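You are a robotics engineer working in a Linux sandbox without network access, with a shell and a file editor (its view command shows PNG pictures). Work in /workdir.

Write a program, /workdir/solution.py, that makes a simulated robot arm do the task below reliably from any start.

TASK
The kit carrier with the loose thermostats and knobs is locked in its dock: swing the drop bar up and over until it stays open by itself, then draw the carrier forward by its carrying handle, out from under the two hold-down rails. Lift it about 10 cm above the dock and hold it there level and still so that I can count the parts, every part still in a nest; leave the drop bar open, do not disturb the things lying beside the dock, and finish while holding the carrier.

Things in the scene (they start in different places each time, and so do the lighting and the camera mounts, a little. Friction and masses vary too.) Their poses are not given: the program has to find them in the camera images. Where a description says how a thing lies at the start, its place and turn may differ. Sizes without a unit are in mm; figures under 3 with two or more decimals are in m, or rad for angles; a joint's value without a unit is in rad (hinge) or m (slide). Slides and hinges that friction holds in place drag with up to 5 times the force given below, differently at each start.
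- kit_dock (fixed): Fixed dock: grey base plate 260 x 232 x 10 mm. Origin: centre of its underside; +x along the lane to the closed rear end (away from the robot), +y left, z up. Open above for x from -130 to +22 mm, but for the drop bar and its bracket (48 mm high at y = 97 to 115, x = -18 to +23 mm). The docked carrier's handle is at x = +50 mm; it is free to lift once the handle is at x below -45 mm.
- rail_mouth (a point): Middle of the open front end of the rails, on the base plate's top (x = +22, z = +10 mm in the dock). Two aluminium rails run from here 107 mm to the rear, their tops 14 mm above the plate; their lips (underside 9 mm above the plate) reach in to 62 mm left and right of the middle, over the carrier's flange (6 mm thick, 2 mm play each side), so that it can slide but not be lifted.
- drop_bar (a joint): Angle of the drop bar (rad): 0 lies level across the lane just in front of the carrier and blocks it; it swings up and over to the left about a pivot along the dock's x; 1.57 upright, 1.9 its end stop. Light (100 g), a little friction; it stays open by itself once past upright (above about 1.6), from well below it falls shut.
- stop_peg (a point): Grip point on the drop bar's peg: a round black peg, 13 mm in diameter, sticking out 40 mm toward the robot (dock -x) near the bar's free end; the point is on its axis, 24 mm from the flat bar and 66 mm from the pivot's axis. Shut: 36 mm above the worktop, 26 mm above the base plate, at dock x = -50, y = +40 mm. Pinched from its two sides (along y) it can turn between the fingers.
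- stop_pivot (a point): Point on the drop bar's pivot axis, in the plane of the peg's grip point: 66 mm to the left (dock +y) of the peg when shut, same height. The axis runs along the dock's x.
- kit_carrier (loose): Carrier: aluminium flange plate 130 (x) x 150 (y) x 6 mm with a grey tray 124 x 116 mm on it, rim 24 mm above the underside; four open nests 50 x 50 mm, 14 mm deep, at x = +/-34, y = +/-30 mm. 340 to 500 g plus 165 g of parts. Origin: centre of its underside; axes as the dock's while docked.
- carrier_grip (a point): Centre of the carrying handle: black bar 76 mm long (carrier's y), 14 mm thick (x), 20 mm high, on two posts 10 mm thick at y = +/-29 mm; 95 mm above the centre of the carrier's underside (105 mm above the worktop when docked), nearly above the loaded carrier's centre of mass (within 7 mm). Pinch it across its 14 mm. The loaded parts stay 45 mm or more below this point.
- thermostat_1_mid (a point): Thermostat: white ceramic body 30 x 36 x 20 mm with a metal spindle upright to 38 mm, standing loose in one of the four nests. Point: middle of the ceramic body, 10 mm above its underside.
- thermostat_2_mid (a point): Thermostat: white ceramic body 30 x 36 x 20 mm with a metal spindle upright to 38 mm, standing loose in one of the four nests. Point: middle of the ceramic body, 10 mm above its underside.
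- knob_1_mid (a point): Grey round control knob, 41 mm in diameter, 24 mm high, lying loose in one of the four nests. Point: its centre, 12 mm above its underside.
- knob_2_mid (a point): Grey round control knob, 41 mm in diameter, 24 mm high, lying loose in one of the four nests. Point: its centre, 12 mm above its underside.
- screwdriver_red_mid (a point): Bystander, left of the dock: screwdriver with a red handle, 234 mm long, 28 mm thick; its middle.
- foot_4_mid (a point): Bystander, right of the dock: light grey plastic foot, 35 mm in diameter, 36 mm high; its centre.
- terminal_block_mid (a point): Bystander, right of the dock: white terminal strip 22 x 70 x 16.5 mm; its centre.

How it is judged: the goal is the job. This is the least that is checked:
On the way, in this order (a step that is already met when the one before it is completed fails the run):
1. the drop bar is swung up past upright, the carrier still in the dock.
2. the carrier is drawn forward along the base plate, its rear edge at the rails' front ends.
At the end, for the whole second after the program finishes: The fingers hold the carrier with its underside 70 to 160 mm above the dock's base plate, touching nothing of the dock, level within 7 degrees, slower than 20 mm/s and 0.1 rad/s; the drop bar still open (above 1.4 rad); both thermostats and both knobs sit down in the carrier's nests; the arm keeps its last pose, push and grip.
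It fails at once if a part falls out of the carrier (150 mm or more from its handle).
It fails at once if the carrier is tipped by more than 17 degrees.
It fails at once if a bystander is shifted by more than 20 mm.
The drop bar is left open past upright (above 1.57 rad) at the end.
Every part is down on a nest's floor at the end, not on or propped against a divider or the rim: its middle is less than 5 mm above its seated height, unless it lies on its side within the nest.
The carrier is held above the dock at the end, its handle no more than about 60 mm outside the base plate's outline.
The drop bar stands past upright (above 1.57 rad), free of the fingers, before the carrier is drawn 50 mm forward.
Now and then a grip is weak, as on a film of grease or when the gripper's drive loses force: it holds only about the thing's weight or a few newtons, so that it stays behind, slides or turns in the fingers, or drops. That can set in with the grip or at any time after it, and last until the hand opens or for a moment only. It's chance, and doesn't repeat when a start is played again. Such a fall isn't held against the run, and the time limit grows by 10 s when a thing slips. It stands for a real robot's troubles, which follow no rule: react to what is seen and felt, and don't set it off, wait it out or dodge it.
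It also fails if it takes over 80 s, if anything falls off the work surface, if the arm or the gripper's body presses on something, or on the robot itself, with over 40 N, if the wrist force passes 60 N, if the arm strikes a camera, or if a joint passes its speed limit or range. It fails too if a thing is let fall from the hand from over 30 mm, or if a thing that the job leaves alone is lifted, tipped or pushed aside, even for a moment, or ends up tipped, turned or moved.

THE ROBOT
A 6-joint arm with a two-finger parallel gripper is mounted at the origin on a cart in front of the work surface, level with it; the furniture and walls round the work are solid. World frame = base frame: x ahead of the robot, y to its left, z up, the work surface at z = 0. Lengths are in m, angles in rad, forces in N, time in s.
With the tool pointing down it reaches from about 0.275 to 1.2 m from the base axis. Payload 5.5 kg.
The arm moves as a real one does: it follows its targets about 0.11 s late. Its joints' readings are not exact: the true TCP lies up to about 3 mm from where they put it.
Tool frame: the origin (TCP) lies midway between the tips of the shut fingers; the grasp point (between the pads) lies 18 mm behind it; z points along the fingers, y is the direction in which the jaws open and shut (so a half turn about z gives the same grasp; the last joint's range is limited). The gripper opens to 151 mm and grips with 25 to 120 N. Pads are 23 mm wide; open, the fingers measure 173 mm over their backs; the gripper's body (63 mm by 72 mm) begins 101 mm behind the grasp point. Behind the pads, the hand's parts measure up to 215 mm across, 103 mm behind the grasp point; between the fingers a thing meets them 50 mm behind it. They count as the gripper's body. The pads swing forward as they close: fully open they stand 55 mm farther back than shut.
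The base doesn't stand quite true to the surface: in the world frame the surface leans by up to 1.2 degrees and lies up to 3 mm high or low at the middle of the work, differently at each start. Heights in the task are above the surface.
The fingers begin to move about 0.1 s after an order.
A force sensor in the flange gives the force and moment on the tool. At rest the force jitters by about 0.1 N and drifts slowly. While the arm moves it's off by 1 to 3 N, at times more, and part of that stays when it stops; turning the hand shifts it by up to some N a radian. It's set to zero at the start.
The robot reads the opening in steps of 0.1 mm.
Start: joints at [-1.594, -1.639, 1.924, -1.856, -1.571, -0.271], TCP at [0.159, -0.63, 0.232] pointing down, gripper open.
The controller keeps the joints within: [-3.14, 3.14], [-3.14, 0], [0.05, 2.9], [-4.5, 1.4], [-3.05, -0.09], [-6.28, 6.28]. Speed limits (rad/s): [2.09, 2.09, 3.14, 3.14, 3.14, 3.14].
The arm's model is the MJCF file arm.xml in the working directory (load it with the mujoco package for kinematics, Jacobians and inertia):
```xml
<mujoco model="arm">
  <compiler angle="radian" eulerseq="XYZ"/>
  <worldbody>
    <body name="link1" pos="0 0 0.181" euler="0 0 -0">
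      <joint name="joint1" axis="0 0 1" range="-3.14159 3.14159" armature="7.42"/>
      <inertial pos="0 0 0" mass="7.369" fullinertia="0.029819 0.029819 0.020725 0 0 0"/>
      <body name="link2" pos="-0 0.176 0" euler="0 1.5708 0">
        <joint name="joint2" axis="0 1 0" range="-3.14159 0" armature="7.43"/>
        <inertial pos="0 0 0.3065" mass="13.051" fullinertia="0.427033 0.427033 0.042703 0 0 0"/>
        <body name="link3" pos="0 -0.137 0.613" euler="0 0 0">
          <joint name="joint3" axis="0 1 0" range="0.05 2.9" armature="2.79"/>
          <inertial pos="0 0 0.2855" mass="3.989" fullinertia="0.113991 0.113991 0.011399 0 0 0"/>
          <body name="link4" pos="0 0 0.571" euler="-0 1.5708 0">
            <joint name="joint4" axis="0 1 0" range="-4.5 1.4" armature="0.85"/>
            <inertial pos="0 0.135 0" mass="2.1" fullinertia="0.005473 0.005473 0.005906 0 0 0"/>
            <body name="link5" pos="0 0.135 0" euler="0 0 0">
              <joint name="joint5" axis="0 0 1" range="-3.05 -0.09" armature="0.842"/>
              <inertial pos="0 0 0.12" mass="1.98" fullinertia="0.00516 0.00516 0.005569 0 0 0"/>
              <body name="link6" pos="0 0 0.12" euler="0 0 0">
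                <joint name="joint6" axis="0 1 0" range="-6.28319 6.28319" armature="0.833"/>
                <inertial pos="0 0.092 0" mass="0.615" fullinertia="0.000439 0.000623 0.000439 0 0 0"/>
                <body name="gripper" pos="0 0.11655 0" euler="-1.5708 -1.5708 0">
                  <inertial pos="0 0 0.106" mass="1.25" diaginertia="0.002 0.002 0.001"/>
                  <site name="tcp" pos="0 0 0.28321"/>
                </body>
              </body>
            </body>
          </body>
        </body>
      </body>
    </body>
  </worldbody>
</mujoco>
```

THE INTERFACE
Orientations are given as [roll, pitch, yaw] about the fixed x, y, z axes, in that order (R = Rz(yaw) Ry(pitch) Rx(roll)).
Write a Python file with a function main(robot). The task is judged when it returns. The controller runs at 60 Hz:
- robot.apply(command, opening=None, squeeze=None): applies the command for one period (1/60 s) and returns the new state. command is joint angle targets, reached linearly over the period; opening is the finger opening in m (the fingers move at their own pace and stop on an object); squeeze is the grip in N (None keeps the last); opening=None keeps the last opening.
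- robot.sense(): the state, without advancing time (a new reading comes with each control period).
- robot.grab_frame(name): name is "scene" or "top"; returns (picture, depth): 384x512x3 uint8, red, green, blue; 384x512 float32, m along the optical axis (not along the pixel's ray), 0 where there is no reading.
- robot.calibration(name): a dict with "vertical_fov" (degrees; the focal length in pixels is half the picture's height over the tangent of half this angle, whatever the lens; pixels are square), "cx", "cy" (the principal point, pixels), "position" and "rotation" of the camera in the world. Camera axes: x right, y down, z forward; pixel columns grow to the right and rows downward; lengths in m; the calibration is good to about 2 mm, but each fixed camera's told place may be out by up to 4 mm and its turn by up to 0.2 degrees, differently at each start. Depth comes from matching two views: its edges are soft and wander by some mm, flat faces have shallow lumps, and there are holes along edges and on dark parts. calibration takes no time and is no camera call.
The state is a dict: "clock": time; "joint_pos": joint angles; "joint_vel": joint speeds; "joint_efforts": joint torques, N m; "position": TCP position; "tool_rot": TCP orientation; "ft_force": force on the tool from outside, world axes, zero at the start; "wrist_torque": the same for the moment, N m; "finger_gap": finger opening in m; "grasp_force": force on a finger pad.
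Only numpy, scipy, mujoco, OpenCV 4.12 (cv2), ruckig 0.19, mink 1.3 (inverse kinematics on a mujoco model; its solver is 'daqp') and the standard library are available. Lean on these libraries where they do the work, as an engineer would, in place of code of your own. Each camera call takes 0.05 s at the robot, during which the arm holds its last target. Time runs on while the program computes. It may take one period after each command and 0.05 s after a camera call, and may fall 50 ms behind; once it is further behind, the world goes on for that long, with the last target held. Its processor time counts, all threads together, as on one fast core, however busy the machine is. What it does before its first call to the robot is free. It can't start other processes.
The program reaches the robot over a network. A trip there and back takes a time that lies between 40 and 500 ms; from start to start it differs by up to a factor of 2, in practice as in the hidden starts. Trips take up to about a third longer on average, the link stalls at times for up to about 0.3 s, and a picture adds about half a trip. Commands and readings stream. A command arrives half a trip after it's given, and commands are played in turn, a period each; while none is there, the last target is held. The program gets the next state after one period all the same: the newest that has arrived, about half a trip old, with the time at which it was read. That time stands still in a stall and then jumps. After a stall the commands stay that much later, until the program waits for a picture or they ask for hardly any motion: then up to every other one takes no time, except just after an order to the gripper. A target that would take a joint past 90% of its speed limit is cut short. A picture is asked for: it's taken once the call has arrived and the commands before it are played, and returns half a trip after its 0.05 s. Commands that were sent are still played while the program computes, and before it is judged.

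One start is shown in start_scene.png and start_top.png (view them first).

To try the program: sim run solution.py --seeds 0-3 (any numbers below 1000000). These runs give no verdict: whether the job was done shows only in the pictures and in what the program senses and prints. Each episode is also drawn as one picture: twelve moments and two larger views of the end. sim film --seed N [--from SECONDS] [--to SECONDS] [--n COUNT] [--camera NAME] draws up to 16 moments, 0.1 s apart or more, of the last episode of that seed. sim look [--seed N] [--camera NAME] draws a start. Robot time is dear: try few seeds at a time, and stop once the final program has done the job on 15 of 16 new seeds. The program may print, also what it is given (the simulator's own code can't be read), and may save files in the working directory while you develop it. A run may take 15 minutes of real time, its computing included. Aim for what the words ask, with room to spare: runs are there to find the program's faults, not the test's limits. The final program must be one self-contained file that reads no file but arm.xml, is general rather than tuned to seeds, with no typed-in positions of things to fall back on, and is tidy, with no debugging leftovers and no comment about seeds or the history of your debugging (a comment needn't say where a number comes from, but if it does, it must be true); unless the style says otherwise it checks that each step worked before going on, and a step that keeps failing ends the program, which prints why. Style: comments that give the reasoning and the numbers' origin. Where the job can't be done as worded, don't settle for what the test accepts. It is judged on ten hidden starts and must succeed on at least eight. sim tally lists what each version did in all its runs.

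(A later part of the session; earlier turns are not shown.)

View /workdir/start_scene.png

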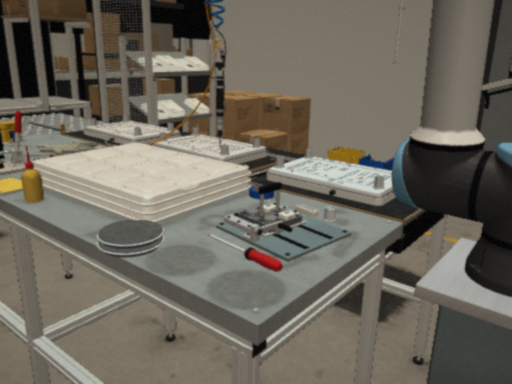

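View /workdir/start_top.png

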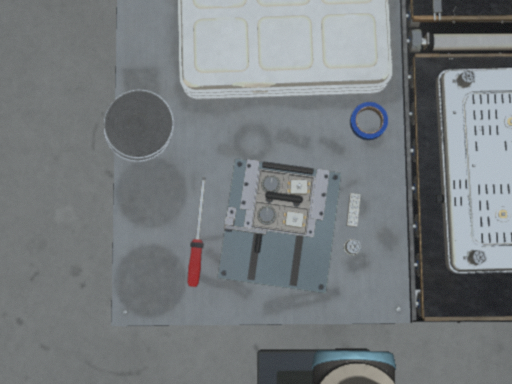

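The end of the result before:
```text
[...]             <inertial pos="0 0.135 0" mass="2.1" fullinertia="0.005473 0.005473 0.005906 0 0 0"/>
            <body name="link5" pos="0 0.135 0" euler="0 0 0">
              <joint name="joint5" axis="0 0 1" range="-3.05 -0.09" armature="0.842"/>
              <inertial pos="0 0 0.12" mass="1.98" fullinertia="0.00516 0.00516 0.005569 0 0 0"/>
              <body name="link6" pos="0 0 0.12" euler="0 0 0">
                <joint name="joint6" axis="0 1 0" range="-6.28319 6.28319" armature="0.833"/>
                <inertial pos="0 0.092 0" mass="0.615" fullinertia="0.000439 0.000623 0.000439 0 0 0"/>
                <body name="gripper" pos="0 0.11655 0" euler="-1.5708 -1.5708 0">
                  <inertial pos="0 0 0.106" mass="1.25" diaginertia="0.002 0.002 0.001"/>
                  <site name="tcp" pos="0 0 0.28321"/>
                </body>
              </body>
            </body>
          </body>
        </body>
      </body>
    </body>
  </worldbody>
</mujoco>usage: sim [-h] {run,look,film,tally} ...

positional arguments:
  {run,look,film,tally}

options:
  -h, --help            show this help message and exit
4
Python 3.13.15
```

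```bash
cd /workdir; sim run --help; sim look --help; sim film --help; sim tally --help; ls pics; python -c "
import cv2
a=cv2.imread('start_top.png');print(a.shape)
cv2.imwrite('/tmp/a.png',cv2.resize(a[140:310,180:380],None,fx=6,fy=6,interpolation=cv2.INTER_CUBIC))
a=cv2.imread('start_scene.png')
cv2.imwrite('/tmp/b.png',cv2.resize(a[160:290,190:370],None,fx=6,fy=6,interpolation=cv2.INTER_CUBIC))
"; pip list 2>/dev/null
```

View /tmp/a.png

View /tmp/b.png

```text
usage: sim run [-h] [--seeds SEEDS] [--film] program

positional arguments:
  program

options:
  -h, --help     show this help message and exit
  --seeds SEEDS
  --film
usage: sim look [-h] [--seed SEED] [--camera CAMERA]

options:
  -h, --help       show this help message and exit
  --seed SEED
  --camera CAMERA
usage: sim film [-h] [--seed SEED] [--from START] [--to STOP] [--n N]
                [--camera CAMERA]

options:
  -h, --help       show this help message and exit
  --seed SEED
  --from START
  --to STOP
  --n N
  --camera CAMERA
usage: sim tally [-h] [program]

positional arguments:
  program

options:
  -h, --help  show this help message and exit
(384, 512, 3)
```

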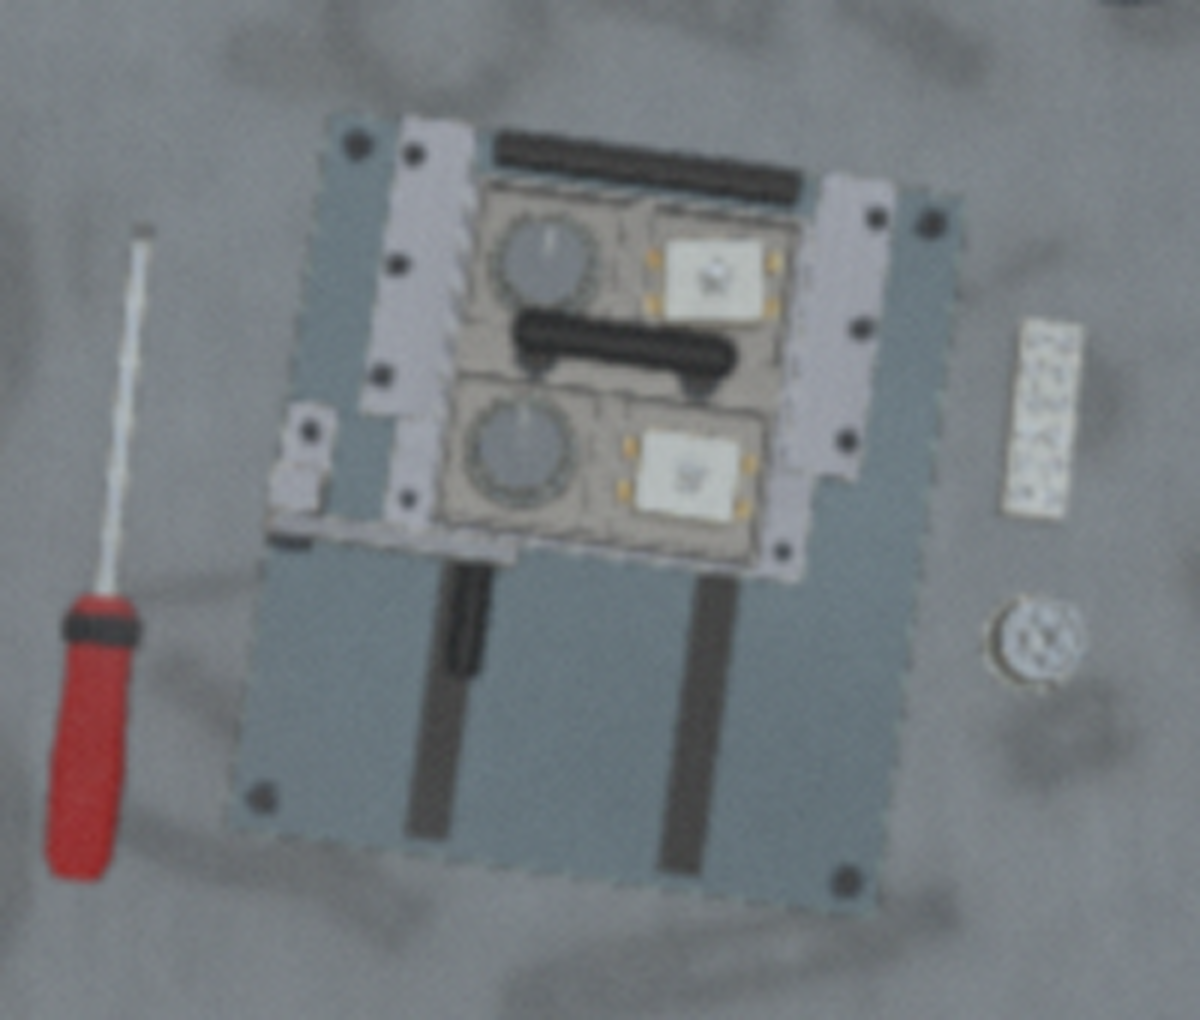

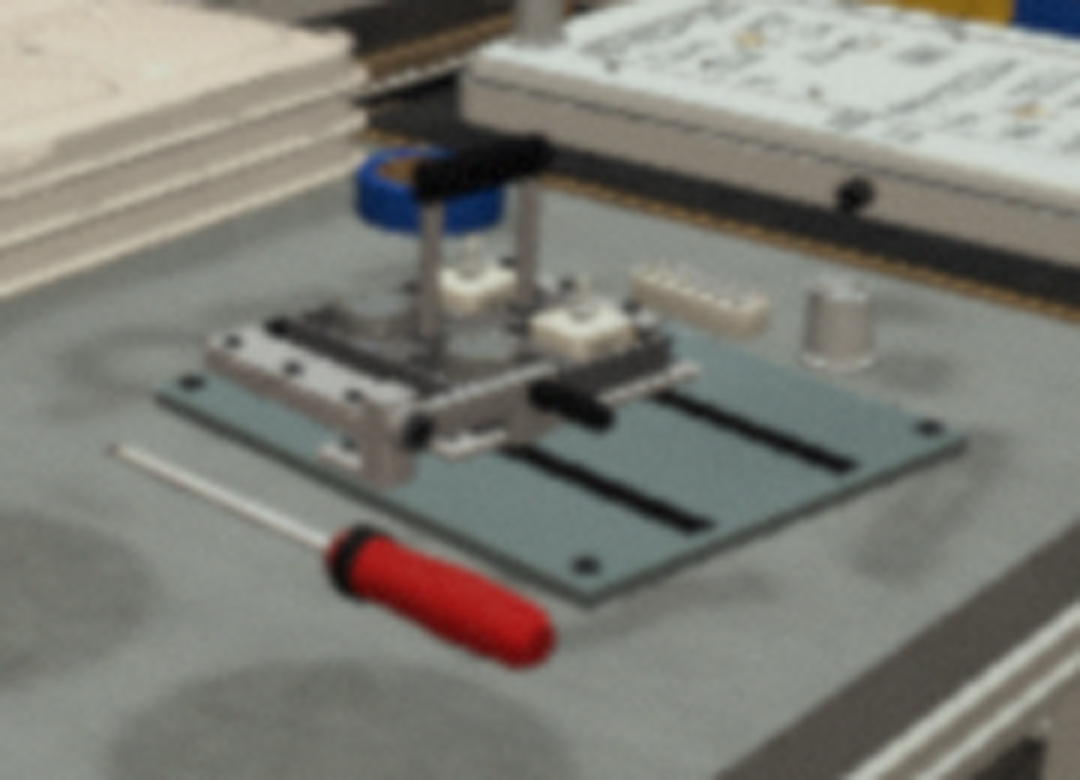

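```bash
cd /workdir; mkdir -p dev/data; cat > dev/capture.py <<'E'
import numpy as np, pickle, time, os
def main(robot):
    s=robot.sense(); print(s)
    d={}
    for n in ("top","scene"):
        d[n]=[robot.grab_frame(n) for _ in range(2)]
        d[n+"_cal"]=robot.calibration(n); print(d[n+"_cal"], robot.sense()["clock"])
    k=len(os.listdir("/workdir/dev/data"))
    pickle.dump(d,open("/workdir/dev/data/cap_%d_%d.pkl"%(k,int(abs(d["top_cal"]["position"][0])*1e6)),"wb"))
E
time sim run dev/capture.py --seeds 0-7; ls dev/data pics
```

```text
seed 0: ran (2.33 s)
  peaks (forces smoothed over 0.04 s; joint_speed as a share of its limit): {'wrist_N': 0.05, 'joint_speed': 0.0}
  printed:
    {'clock': 0.0, 'joint_pos': array([-1.59400147, -1.63870065,  1.92420285, -1.85629944, -1.57079861,
           -0.27100402]), 'joint_vel': array([ 4.13296709e-04, -2.06300953e-04, -6.21365951e-04, -7.18347935e-04,
           -6.16114945e-04,  2.46515347e-07]), 'joint_efforts': array([-2.97000775e-01, -3.94587048e+01, -4.73160482e+01, -4.60139099e+00,
            6.56568072e-03,  1.94967297e-02]), 'position': array([ 0.15942033, -0.6301618 ,  0.23200931]), 'tool_rot': array([ 3.14159021e+00, -2.74989335e-07, -1.32299745e+00]), 'ft_force': array([0., 0., 0.]), 'wrist_torque': array([-4.26050118e-05, -5.99466128e-04,  3.62623295e-04]), 'grasp_force': 0.0, 'finger_gap': 0.150792}
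    {'vertical_fov': 32.26627211690901, 'cx': 264.66854895168046, 'cy': 201.69599066205708, 'position': array([0.43302169, 0.1457392 , 1.39801577]), 'rotation': array([-3.03254168,  0.00907742, -1.56671705])} 0.45
    {'vertical_fov': 46.15258992857433, 'cx': 261.21589029595987, 'cy': 191.4040296506658, 'position': array([-0.10346637,  0.96988137,  0.42548723]), 'rotation': array([-1.87967121,  0.03137549, -2.49611883])} 0.95
seed 1: ran (2.46 s)
  peaks (forces smoothed over 0.04 s; joint_speed as a share of its limit): {'wrist_N': 0.05, 'joint_speed': 0.0}
  printed:
    {'clock': 0.0, 'joint_pos': array([-1.59399959, -1.63869891,  1.92420033, -1.85630155, -1.570798  ,
           -0.27099896]), 'joint_vel': array([-0.00031357,  0.00019159, -0.00099234,  0.00019296,  0.00047134,
            0.00061485]), 'joint_efforts': array([ 7.91882173e-01, -4.05675329e+01, -4.70900504e+01, -4.55465105e+00,
            1.09996130e-01,  4.53181191e-02]), 'position': array([ 0.1594217 , -0.63016385,  0.23201015]), 'tool_rot': array([ 3.14159002e+00, -3.21662314e-06, -1.32300063e+00]), 'ft_force': array([0., 0., 0.]), 'wrist_torque': array([0.00694815, 0.00463184, 0.00261814]), 'grasp_force': 0.0, 'finger_gap': 0.150792}
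    {'vertical_fov': 32.26627211690901, 'cx': 264.66854895168046, 'cy': 201.69599066205708, 'position': array([0.45786015, 0.15138148, 1.39413274]), 'rotation': array([-3.07343837, -0.00774875, -1.59000622])} 0.5083
    {'vertical_fov': 46.15258992857433, 'cx': 261.21589029595987, 'cy': 191.4040296506658, 'position': array([-0.08130543,  0.99282782,  0.42765242]), 'rotation': array([-1.88623068, -0.00967192, -2.46221158])} 1.0833
seed 2: ran (2.88 s)
  peaks (forces smoothed over 0.04 s; joint_speed as a share of its limit): {'wrist_N': 0.03, 'joint_speed': 0.0}
  printed:
    {'clock': 0.0, 'joint_pos': array([-1.59399722, -1.63869884,  1.92420143, -1.85629972, -1.57080014,
           -0.27099735]), 'joint_vel': array([-0.00050434, -0.00038314,  0.00058474, -0.00016443,  0.0008388 ,
           -0.00041376]), 'joint_efforts': array([-5.44384079e-01, -3.93293560e+01, -4.73616275e+01, -4.61115313e+00,
           -2.23195169e-04, -3.50170098e-02]), 'position': array([ 0.15942237, -0.63016211,  0.23200916]), 'tool_rot': array([ 3.14158877e+00,  2.45255296e-07, -1.32299987e+00]), 'ft_force': array([0., 0., 0.]), 'wrist_torque': array([-0.00010666,  0.00100941,  0.00076119]), 'grasp_force': 0.0, 'finger_gap': 0.150792}
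    {'vertical_fov': 32.26627211690901, 'cx': 264.66854895168046, 'cy': 201.69599066205708, 'position': array([0.41431456, 0.12360623, 1.41766397]), 'rotation': array([-3.03354652,  0.01933342, -1.59976482])} 0.6833
    {'vertical_fov': 46.15258992857433, 'cx': 261.21589029595987, 'cy': 191.4040296506658, 'position': array([-0.10914143,  0.96671544,  0.43242302]), 'rotation': array([-1.88935954,  0.00799145, -2.47284087])} 1.4417
seed 3: ran (2.78 s)
  peaks (forces smoothed over 0.04 s; joint_speed as a share of its limit): {'wrist_N': 0.04, 'joint_speed': 0.0}
  printed:
    {'clock': 0.0, 'joint_pos': array([-1.5939989 , -1.6386992 ,  1.9241996 , -1.85630004, -1.57079548,
           -0.27099991]), 'joint_vel': array([-0.00034592,  0.00032156, -0.00026594,  0.00082624, -0.00058728,
           -0.00050253]), 'joint_efforts': array([-9.94839769e-01, -4.00380872e+01, -4.72461475e+01, -4.53176386e+00,
           -2.98499655e-02, -7.02939359e-03]), 'position': array([ 0.15942315, -0.63016356,  0.23201064]), 'tool_rot': array([ 3.14159259e+00, -3.42054680e-06, -1.32299899e+00]), 'ft_force': array([0., 0., 0.]), 'wrist_torque': array([-0.0054699 ,  0.00085674,  0.00416984]), 'grasp_force': 0.0, 'finger_gap': 0.150792}
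    {'vertical_fov': 32.26627211690901, 'cx': 264.66854895168046, 'cy': 201.69599066205708, 'position': array([0.40676136, 0.13460821, 1.40897066]), 'rotation': array([-3.02963296,  0.0108261 , -1.58319392])} 0.6667
    {'vertical_fov': 46.15258992857433, 'cx': 261.21589029595987, 'cy': 191.4040296506658, 'position': array([-0.10710794,  0.98144861,  0.41721205]), 'rotation': array([-1.86367166, -0.00344345, -2.46171243])} 1.3833
seed 4: ran (2.85 s)
  peaks (forces smoothed over 0.04 s; joint_speed as a share of its limit): {'wrist_N': 0.04, 'joint_speed': 0.0}
  printed:
    {'clock': 0.0, 'joint_pos': array([-1.59399912, -1.63869881,  1.92420088, -1.85629847, -1.57079773,
           -0.27100032]), 'joint_vel': array([ 3.39448329e-06,  1.67980894e-04, -8.50375015e-05, -8.70735358e-05,
            9.03420367e-05,  1.32725572e-04]), 'joint_efforts': array([ 6.52788338e-01, -4.08443045e+01, -4.70933791e+01, -4.53589594e+00,
            2.07795662e-03, -2.66577437e-02]), 'position': array([ 0.15942214, -0.63016225,  0.23200935]), 'tool_rot': array([ 3.14159128e+00,  3.02951896e-07, -1.32299880e+00]), 'ft_force': array([0., 0., 0.]), 'wrist_torque': array([ 0.00097032, -0.00181481,  0.00849245]), 'grasp_force': 0.0, 'finger_gap': 0.150792}
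    {'vertical_fov': 32.26627211690901, 'cx': 264.66854895168046, 'cy': 201.69599066205708, 'position': array([0.45261047, 0.15425371, 1.39406816]), 'rotation': array([-3.04050733, -0.00829768, -1.60171113])} 0.65
    {'vertical_fov': 46.15258992857433, 'cx': 261.21589029595987, 'cy': 191.4040296506658, 'position': array([-0.08735144,  0.99750726,  0.4452209 ]), 'rotation': array([-1.89472257, -0.01941163, -2.47656283])} 1.4333
seed 5: ran (2.84 s)
  peaks (forces smoothed over 0.04 s; joint_speed as a share of its limit): {'wrist_N': 0.04, 'joint_speed': 0.0}
  printed:
    {'clock': 0.0, 'joint_pos': array([-1.59399888, -1.63870083,  1.92420051, -1.85630274, -1.57079731,
           -0.27100246]), 'joint_vel': array([ 2.06254143e-04,  7.52555868e-04, -7.79000619e-04, -2.04968087e-04,
           -1.50755529e-04, -6.96218159e-05]), 'joint_efforts': array([-5.00455346e-01, -3.91872463e+01, -4.74698276e+01, -4.57948964e+00,
           -4.49421519e-02,  2.26381895e-02]), 'position': array([ 0.15942242, -0.63016402,  0.23201138]), 'tool_rot': array([ 3.14158991e+00, -6.21624495e-06, -1.32299642e+00]), 'ft_force': array([0., 0., 0.]), 'wrist_torque': array([-0.00817305, -0.00287455, -0.00069728]), 'grasp_force': 0.0, 'finger_gap': 0.150792}
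    {'vertical_fov': 32.26627211690901, 'cx': 264.66854895168046, 'cy': 201.69599066205708, 'position': array([0.40955272, 0.12486709, 1.41959021]), 'rotation': array([-3.02391534,  0.01543473, -1.58968521])} 0.775
    {'vertical_fov': 46.15258992857433, 'cx': 261.21589029595987, 'cy': 191.4040296506658, 'position': array([-0.09939877,  0.99405698,  0.43073382]), 'rotation': array([-1.85997611,  0.02196744, -2.46199943])} 1.4417
seed 6: ran (2.28 s)
  peaks (forces smoothed over 0.04 s; joint_speed as a share of its limit): {'wrist_N': 0.04, 'joint_speed': 0.0}
  printed:
    {'clock': 0.0, 'joint_pos': array([-1.59400179, -1.63870114,  1.92420039, -1.85630073, -1.57080068,
           -0.27099783]), 'joint_vel': array([-0.00051548,  0.00060561, -0.00026856, -0.00011278, -0.00072219,
            0.00023041]), 'joint_efforts': array([ 5.09073425e-01, -4.02716915e+01, -4.71936955e+01, -4.51220230e+00,
            1.00499077e-01,  2.17584558e-02]), 'position': array([ 0.15941925, -0.63016371,  0.23201141]), 'tool_rot': array([ 3.14158708e+00, -3.80214002e-06, -1.32300396e+00]), 'ft_force': array([0., 0., 0.]), 'wrist_torque': array([ 0.0010109 , -0.00546954,  0.00377145]), 'grasp_force': 0.0, 'finger_gap': 0.150792}
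    {'vertical_fov': 32.26627211690901, 'cx': 264.66854895168046, 'cy': 201.69599066205708, 'position': array([0.4380174 , 0.12590996, 1.42061744]), 'rotation': array([-3.05342326,  0.00695027, -1.54690317])} 0.425
    {'vertical_fov': 46.15258992857433, 'cx': 261.21589029595987, 'cy': 191.4040296506658, 'position': array([-0.08009908,  0.99984402,  0.45431234]), 'rotation': array([-1.88497505,  0.01324511, -2.48429756])} 0.925
seed 7: ran (2.43 s)
  peaks (forces smoothed over 0.04 s; joint_speed as a share of its limit): {'wrist_N': 0.06, 'joint_speed': 0.0}
  printed:
    {'clock': 0.0, 'joint_pos': array([-1.59400101, -1.63869875,  1.92419994, -1.85630331, -1.57079772,
           -0.27100211]), 'joint_vel': array([-3.68676786e-04, -3.01780641e-05,  2.09875700e-04, -5.06550768e-04,
            1.00567960e-03, -3.31002323e-04]), 'joint_efforts': array([ -0.88109064, -39.10887085, -47.43987883,  -4.50772284,
            -0.0564433 ,  -0.0673925 ]), 'position': array([ 0.15942089, -0.63016501,  0.23201052]), 'tool_rot': array([ 3.14158976e+00, -5.19873751e-06, -1.32299890e+00]), 'ft_force': array([0., 0., 0.]), 'wrist_torque': array([ 0.00644544, -0.00224661, -0.0059511 ]), 'grasp_force': 0.0, 'finger_gap': 0.150792}
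    {'vertical_fov': 32.26627211690901, 'cx': 264.66854895168046, 'cy': 201.69599066205708, 'position': array([0.42300876, 0.13860559, 1.38759096]), 'rotation': array([-3.04405541, -0.01155161, -1.58639865])} 0.5
    {'vertical_fov': 46.15258992857433, 'cx': 261.21589029595987, 'cy': 191.4040296506658, 'position': array([-0.12018685,  0.97274739,  0.42142675]), 'rotation': array([-1.84896395,  0.02972616, -2.46416827])} 1.0667
8 run
dev/data:
cap_0_457860.pkl
cap_1_406761.pkl
cap_2_433021.pkl
cap_3_414314.pkl
cap_4_438017.pkl
cap_5_423008.pkl
cap_6_409552.pkl
cap_7_452610.pkl

pics:

real	0m11.270s
user	0m0.026s
sys	0m0.004s
```

```bash
cd /workdir; ls -la . pics; cat > dev/view.py <<'E'
import pickle,glob,cv2,numpy as np
from scipy.spatial.transform import Rotation as Rot
fs=sorted(glob.glob('dev/data/cap*'))
T=[];S=[]
for f in fs:
    d=pickle.load(open(f,'rb'))
    T.append(d['top'][0][0][...,::-1]);S.append(d['scene'][0][0][...,::-1])
cv2.imwrite('/tmp/a.png',np.vstack([np.hstack(T[:4]),np.hstack(T[4:])]))
cv2.imwrite('/tmp/b.png',np.vstack([np.hstack(S[:4]),np.hstack(S[4:])]))
def cloud(dep,c):
    f=192/np.tan(np.radians(c['vertical_fov'])/2);v,u=np.mgrid[:384,:512]
    P=np.stack([(u-c['cx'])/f*dep,(v-c['cy'])/f*dep,dep],-1)
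    return P@Rot.from_euler('xyz',c['rotation']).as_matrix().T+c['position']
o=[]
for f in fs[:2]:
  d=pickle.load(open(f,'rb'));r=[]
  for n in('top','scene'):
    dep=d[n][0][1];P=cloud(dep,d[n+'_cal'])
    im=cv2.applyColorMap(np.clip((P[...,2]+.02)/.14*255,0,255).astype('uint8'),cv2.COLORMAP_TURBO);im[dep==0]=0
    r.append(cv2.resize(im,None,fx=2,fy=2,interpolation=0))
  o.append(np.hstack(r))
cv2.imwrite('/tmp/c.png',np.vstack(o))
E
python dev/view.py
```

View /tmp/a.png

View /tmp/b.png

View /tmp/c.png

```text
.:
total 580
drwxr-xr-x  4 agent agent   4096 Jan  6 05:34 .
drwxr-xr-x 23 root  root    4096 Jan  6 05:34 ..
-rw-r--r--  1 agent agent   1917 Jan  1  1970 arm.xml
drwxr-xr-x  3 agent agent   4096 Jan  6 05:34 dev
drwxr-xr-x  2 agent agent   4096 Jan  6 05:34 pics
-rw-r--r--  1 agent agent 299200 Jan  1  1970 start_scene.png
-rw-r--r--  1 agent agent 269302 Jan  1  1970 start_top.png

pics:
total 8
drwxr-xr-x 2 agent agent 4096 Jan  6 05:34 .
drwxr-xr-x 4 agent agent 4096 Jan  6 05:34 ..
```

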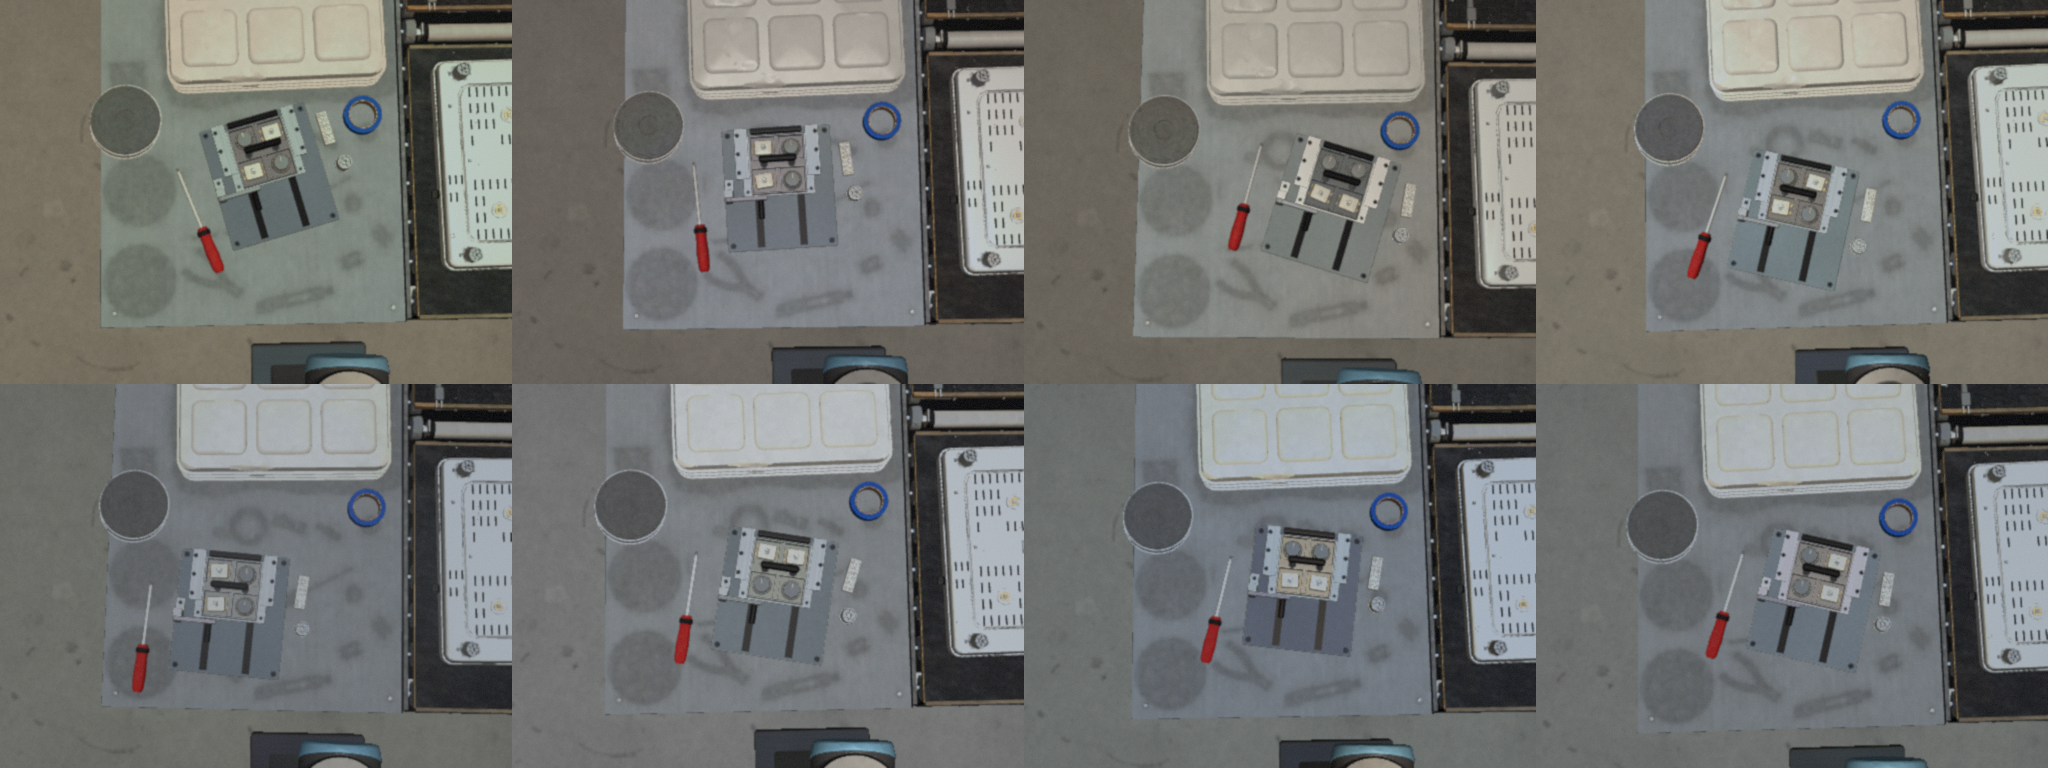

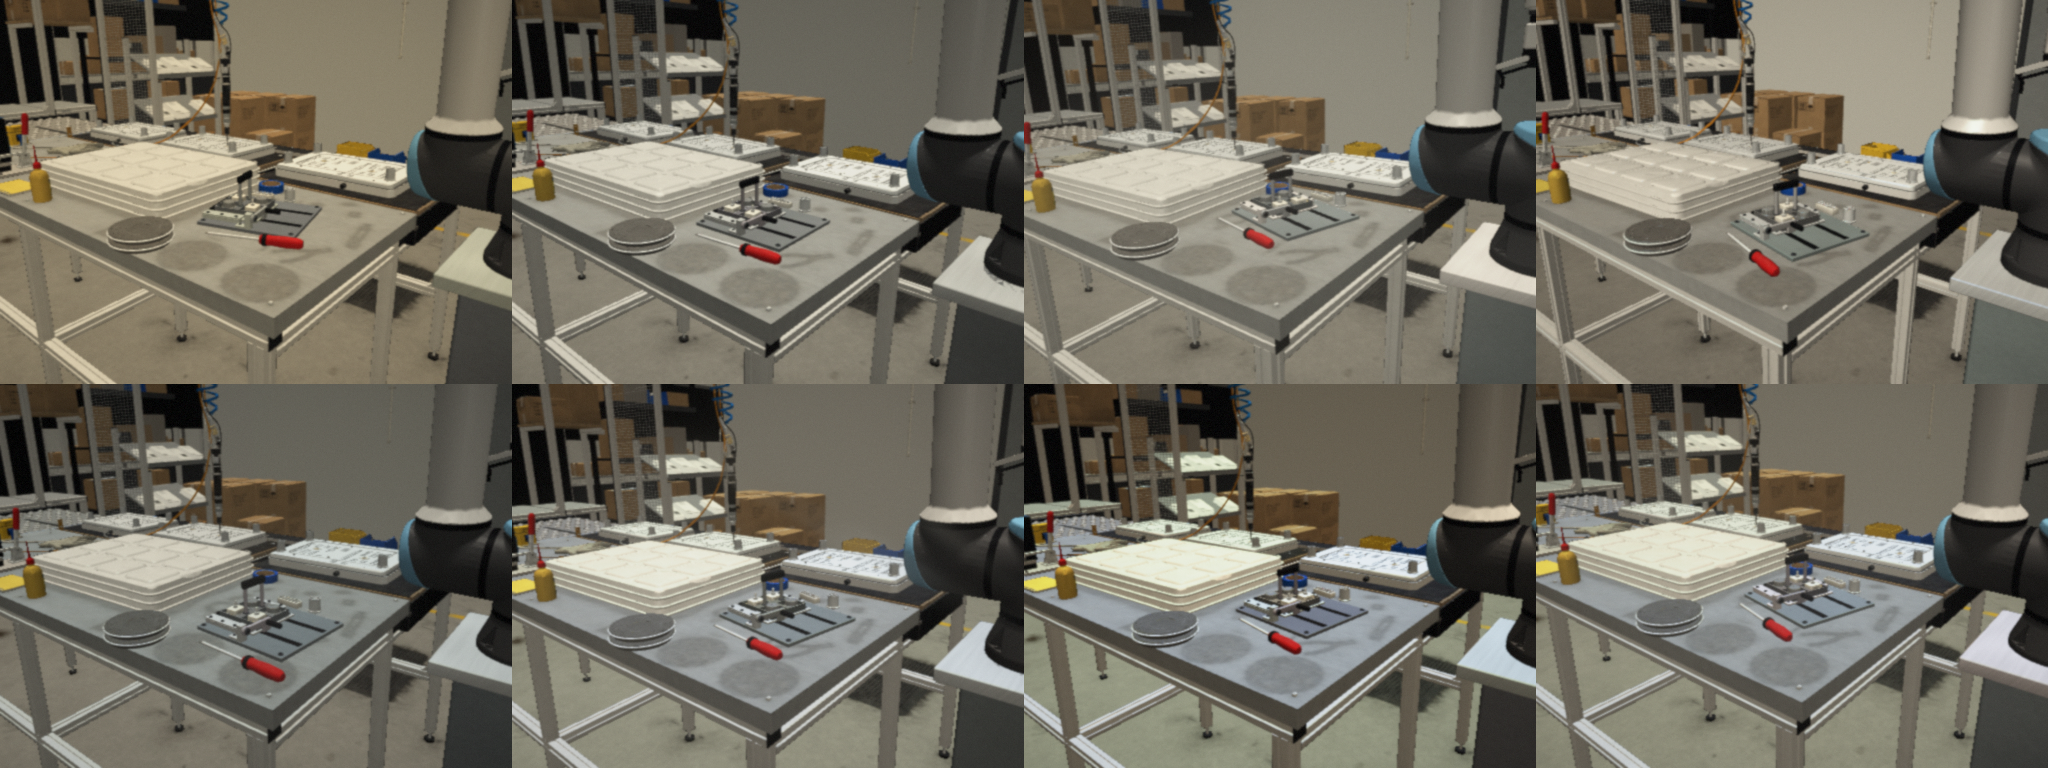

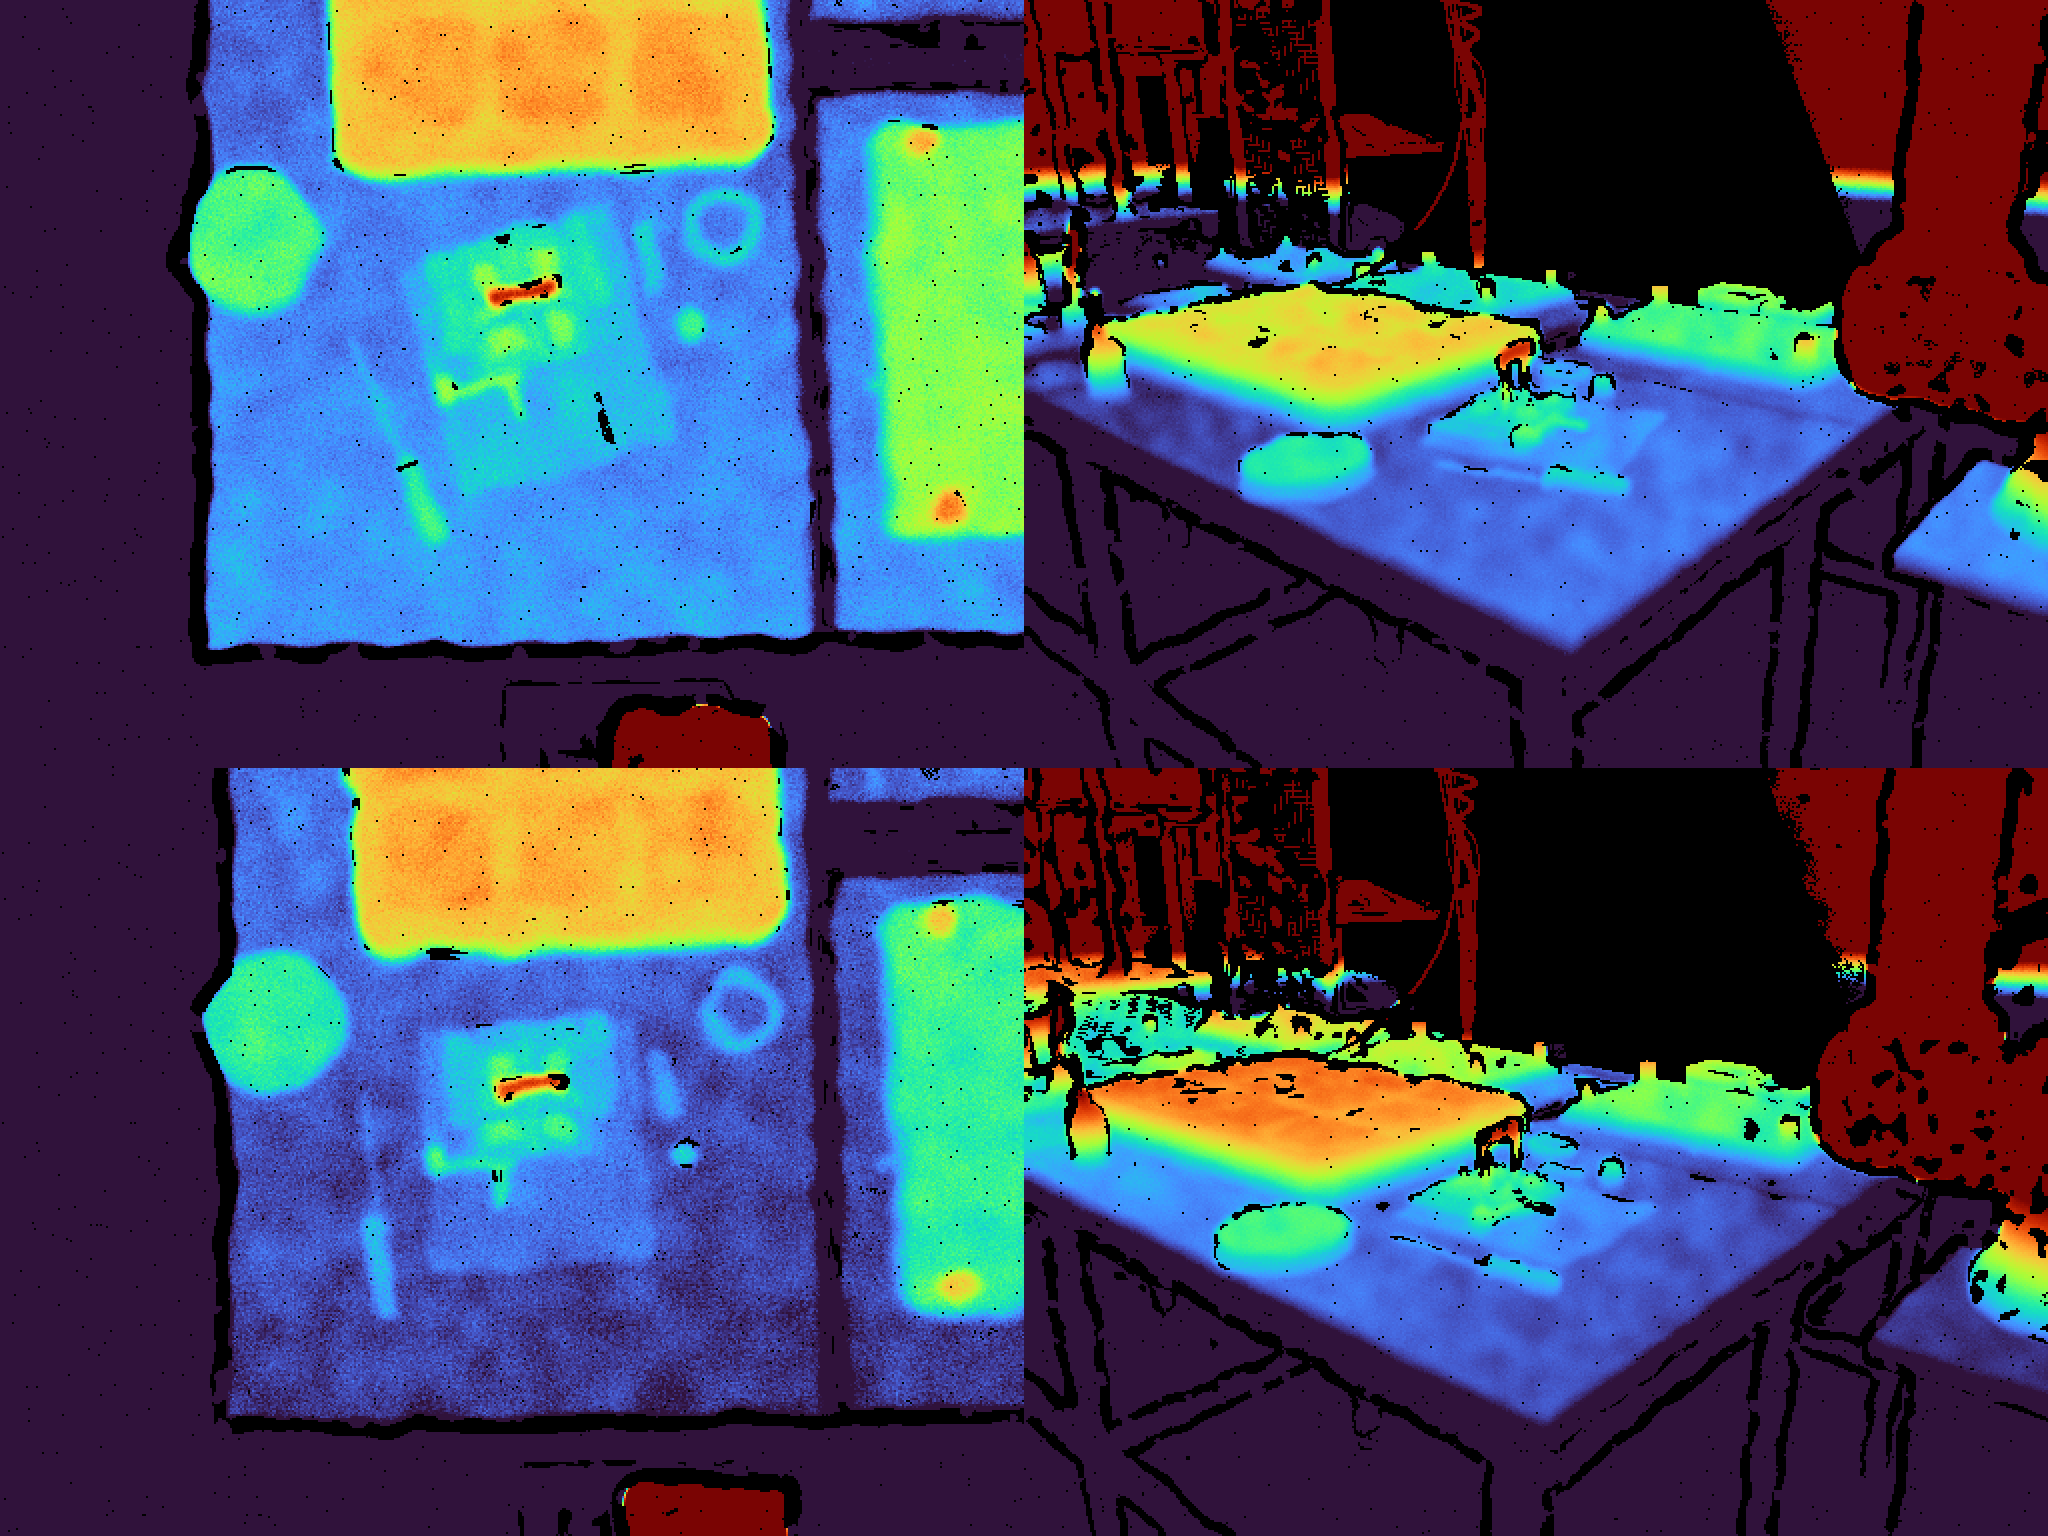

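```bash
cd /workdir; cat > dev/rect.py <<'E'
import pickle,glob,cv2,numpy as np
from scipy.spatial.transform import Rotation as Rot
from scipy.optimize import least_squares
fs=sorted(glob.glob('dev/data/cap*'))
class Cam:
    def __init__(s,c):
        s.f=192/np.tan(np.radians(c['vertical_fov'])/2);s.c=np.array([c['cx'],c['cy']]);s.R=Rot.from_euler('xyz',c['rotation']).as_matrix();s.p=c['position']
    def cloud(s,dep):
        v,u=np.mgrid[:384,:512]
        return np.stack([(u-s.c[0])/s.f*dep,(v-s.c[1])/s.f*dep,dep],-1)@s.R.T+s.p
    def proj(s,P):
        Q=(P-s.p)@s.R;return Q[...,:2]/Q[...,2:]*s.f+s.c
def plane(P):
    P=P[(abs(P[:,2])<.02)&(P[:,0]>.3)&(P[:,0]<.75)&(P[:,1]>-.12)&(P[:,1]<.4)]
    A=np.c_[P[:,0]-.52,P[:,1]-.13,np.ones(len(P))];k=np.ones(len(P),bool)
    for t in (.008,.005,.004,.003,.003,.003,.003):
        c=np.linalg.lstsq(A[k],P[k,2],rcond=None)[0];r=P[:,2]-A@c;k=(r<t)&(r>-2*t)
    return c,r[k].std()
def samp(cam,im,P):
    uv=cam.proj(P).astype('float32');return cv2.remap(im,uv[...,0],uv[...,1],cv2.INTER_CUBIC)
def tmpl(yaw):
    g=np.mgrid[-.18:.18:.002,-.18:.18:.002];c,s=np.cos(yaw),np.sin(yaw);x=c*g[0]+s*g[1];y=-s*g[0]+c*g[1]
    t=((abs(abs(y)-.044)<.007)&(x>-.125)&(x<-.02))|((abs(y)<.055)&(abs(x-.122)<.006))|(np.hypot(abs(x)-.118,abs(y)-.104)<.006)
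    return t.astype('float32')
if __name__=='__main__':
  out=[];poses=[]
  for f in fs:
    d=pickle.load(open(f,'rb'));cs={}
    for n in('top','scene'):
        cam=Cam(d[n+'_cal']);dep=d[n][0][1];c,sd=plane(cam.cloud(dep)[dep>0]);cs[n]=c
        print(n,np.degrees(c[:2]).round(2),(c[2]*1e3).round(1),round(sd*1e3,1),end=' | ')
    cam=Cam(d['top_cal']);c=cs['top'];im=(d['top'][0][0].astype('float32')+d['top'][1][0])/2
    g=np.mgrid[.2:.9:.002,-.25:.5:.002];Z=lambda x,y:c[0]*(x-.52)+c[1]*(y-.13)+c[2]
    r=samp(cam,np.log(im.mean(2)+5),np.stack([g[0],g[1],Z(*g)+.01],-1))
    bh=cv2.morphologyEx(r,cv2.MORPH_BLACKHAT,np.ones((13,13)))
    best=max((cv2.minMaxLoc(cv2.matchTemplate(bh,tmpl(a),cv2.TM_CCOEFF_NORMED))[1::2]+(a,) for a in np.radians(np.arange(-40,40,.5))))
    x,y=.2+.18+best[1][1]*.002,-.25+.18+best[1][0]*.002;a=best[2];print(round(best[0],2),x,y,np.degrees(a))
    g=np.mgrid[.15:-.15:-.0005,.15:-.15:-.0005];X=x+np.cos(a)*g[0]-np.sin(a)*g[1];Y=y+np.sin(a)*g[0]+np.cos(a)*g[1]
    out.append(samp(cam,im,np.stack([X,Y,Z(X,Y)+.01],-1))[...,::-1]);poses.append((x,y,a))
  cv2.imwrite('/tmp/a.png',np.clip(np.vstack([np.hstack(out[:4]),np.hstack(out[4:])])*1.4,0,255))
  pickle.dump(poses,open('/tmp/poses.pkl','wb'))
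E
python dev/rect.py
```

View /tmp/a.png

```text
top [-0.88 -0.02] 3.7 2.1 | scene [-0.73  0.22] -3.6 1.7 | 0.69 0.61 0.13 15.5
top [0.96 0.21] -11.7 2.2 | scene [1.05 0.1 ] -5.3 1.8 | 0.57 0.598 0.142 3.0000000000000004
top [0.06 0.65] 2.5 2.1 | scene [-0.21  0.89] 0.1 1.5 | 0.72 0.5760000000000001 0.068 -17.0
top [0.25 0.88] -2.2 2.2 | scene [0.45 1.06] -5.8 1.8 | 0.73 0.534 0.162 -14.0
top [-0.76  0.21] 1.2 2.2 | scene [-0.7   0.32] 1.9 1.8 | 0.68 0.504 0.21200000000000002 -4.0
top [0.79 0.95] -1.7 2.2 | scene [0.37 1.1 ] 0.0 1.6 | 0.6 0.54 0.124 -9.0
top [0.13 0.89] -2.7 2.2 | scene [0.13 1.02] -1.1 1.9 | 0.53 0.5700000000000001 0.11199999999999999 -7.499999999999999
top [-0.71 -0.28] -6.8 2.2 | scene [-0.6   0.06] 5.6 1.7 | 0.68 0.5660000000000001 0.10999999999999999 -14.500000000000002
[ WARN:0@2.862] global loadsave.cpp:1063 imwrite_ Unsupported depth image for selected encoder is fallbacked to CV_8U.
```

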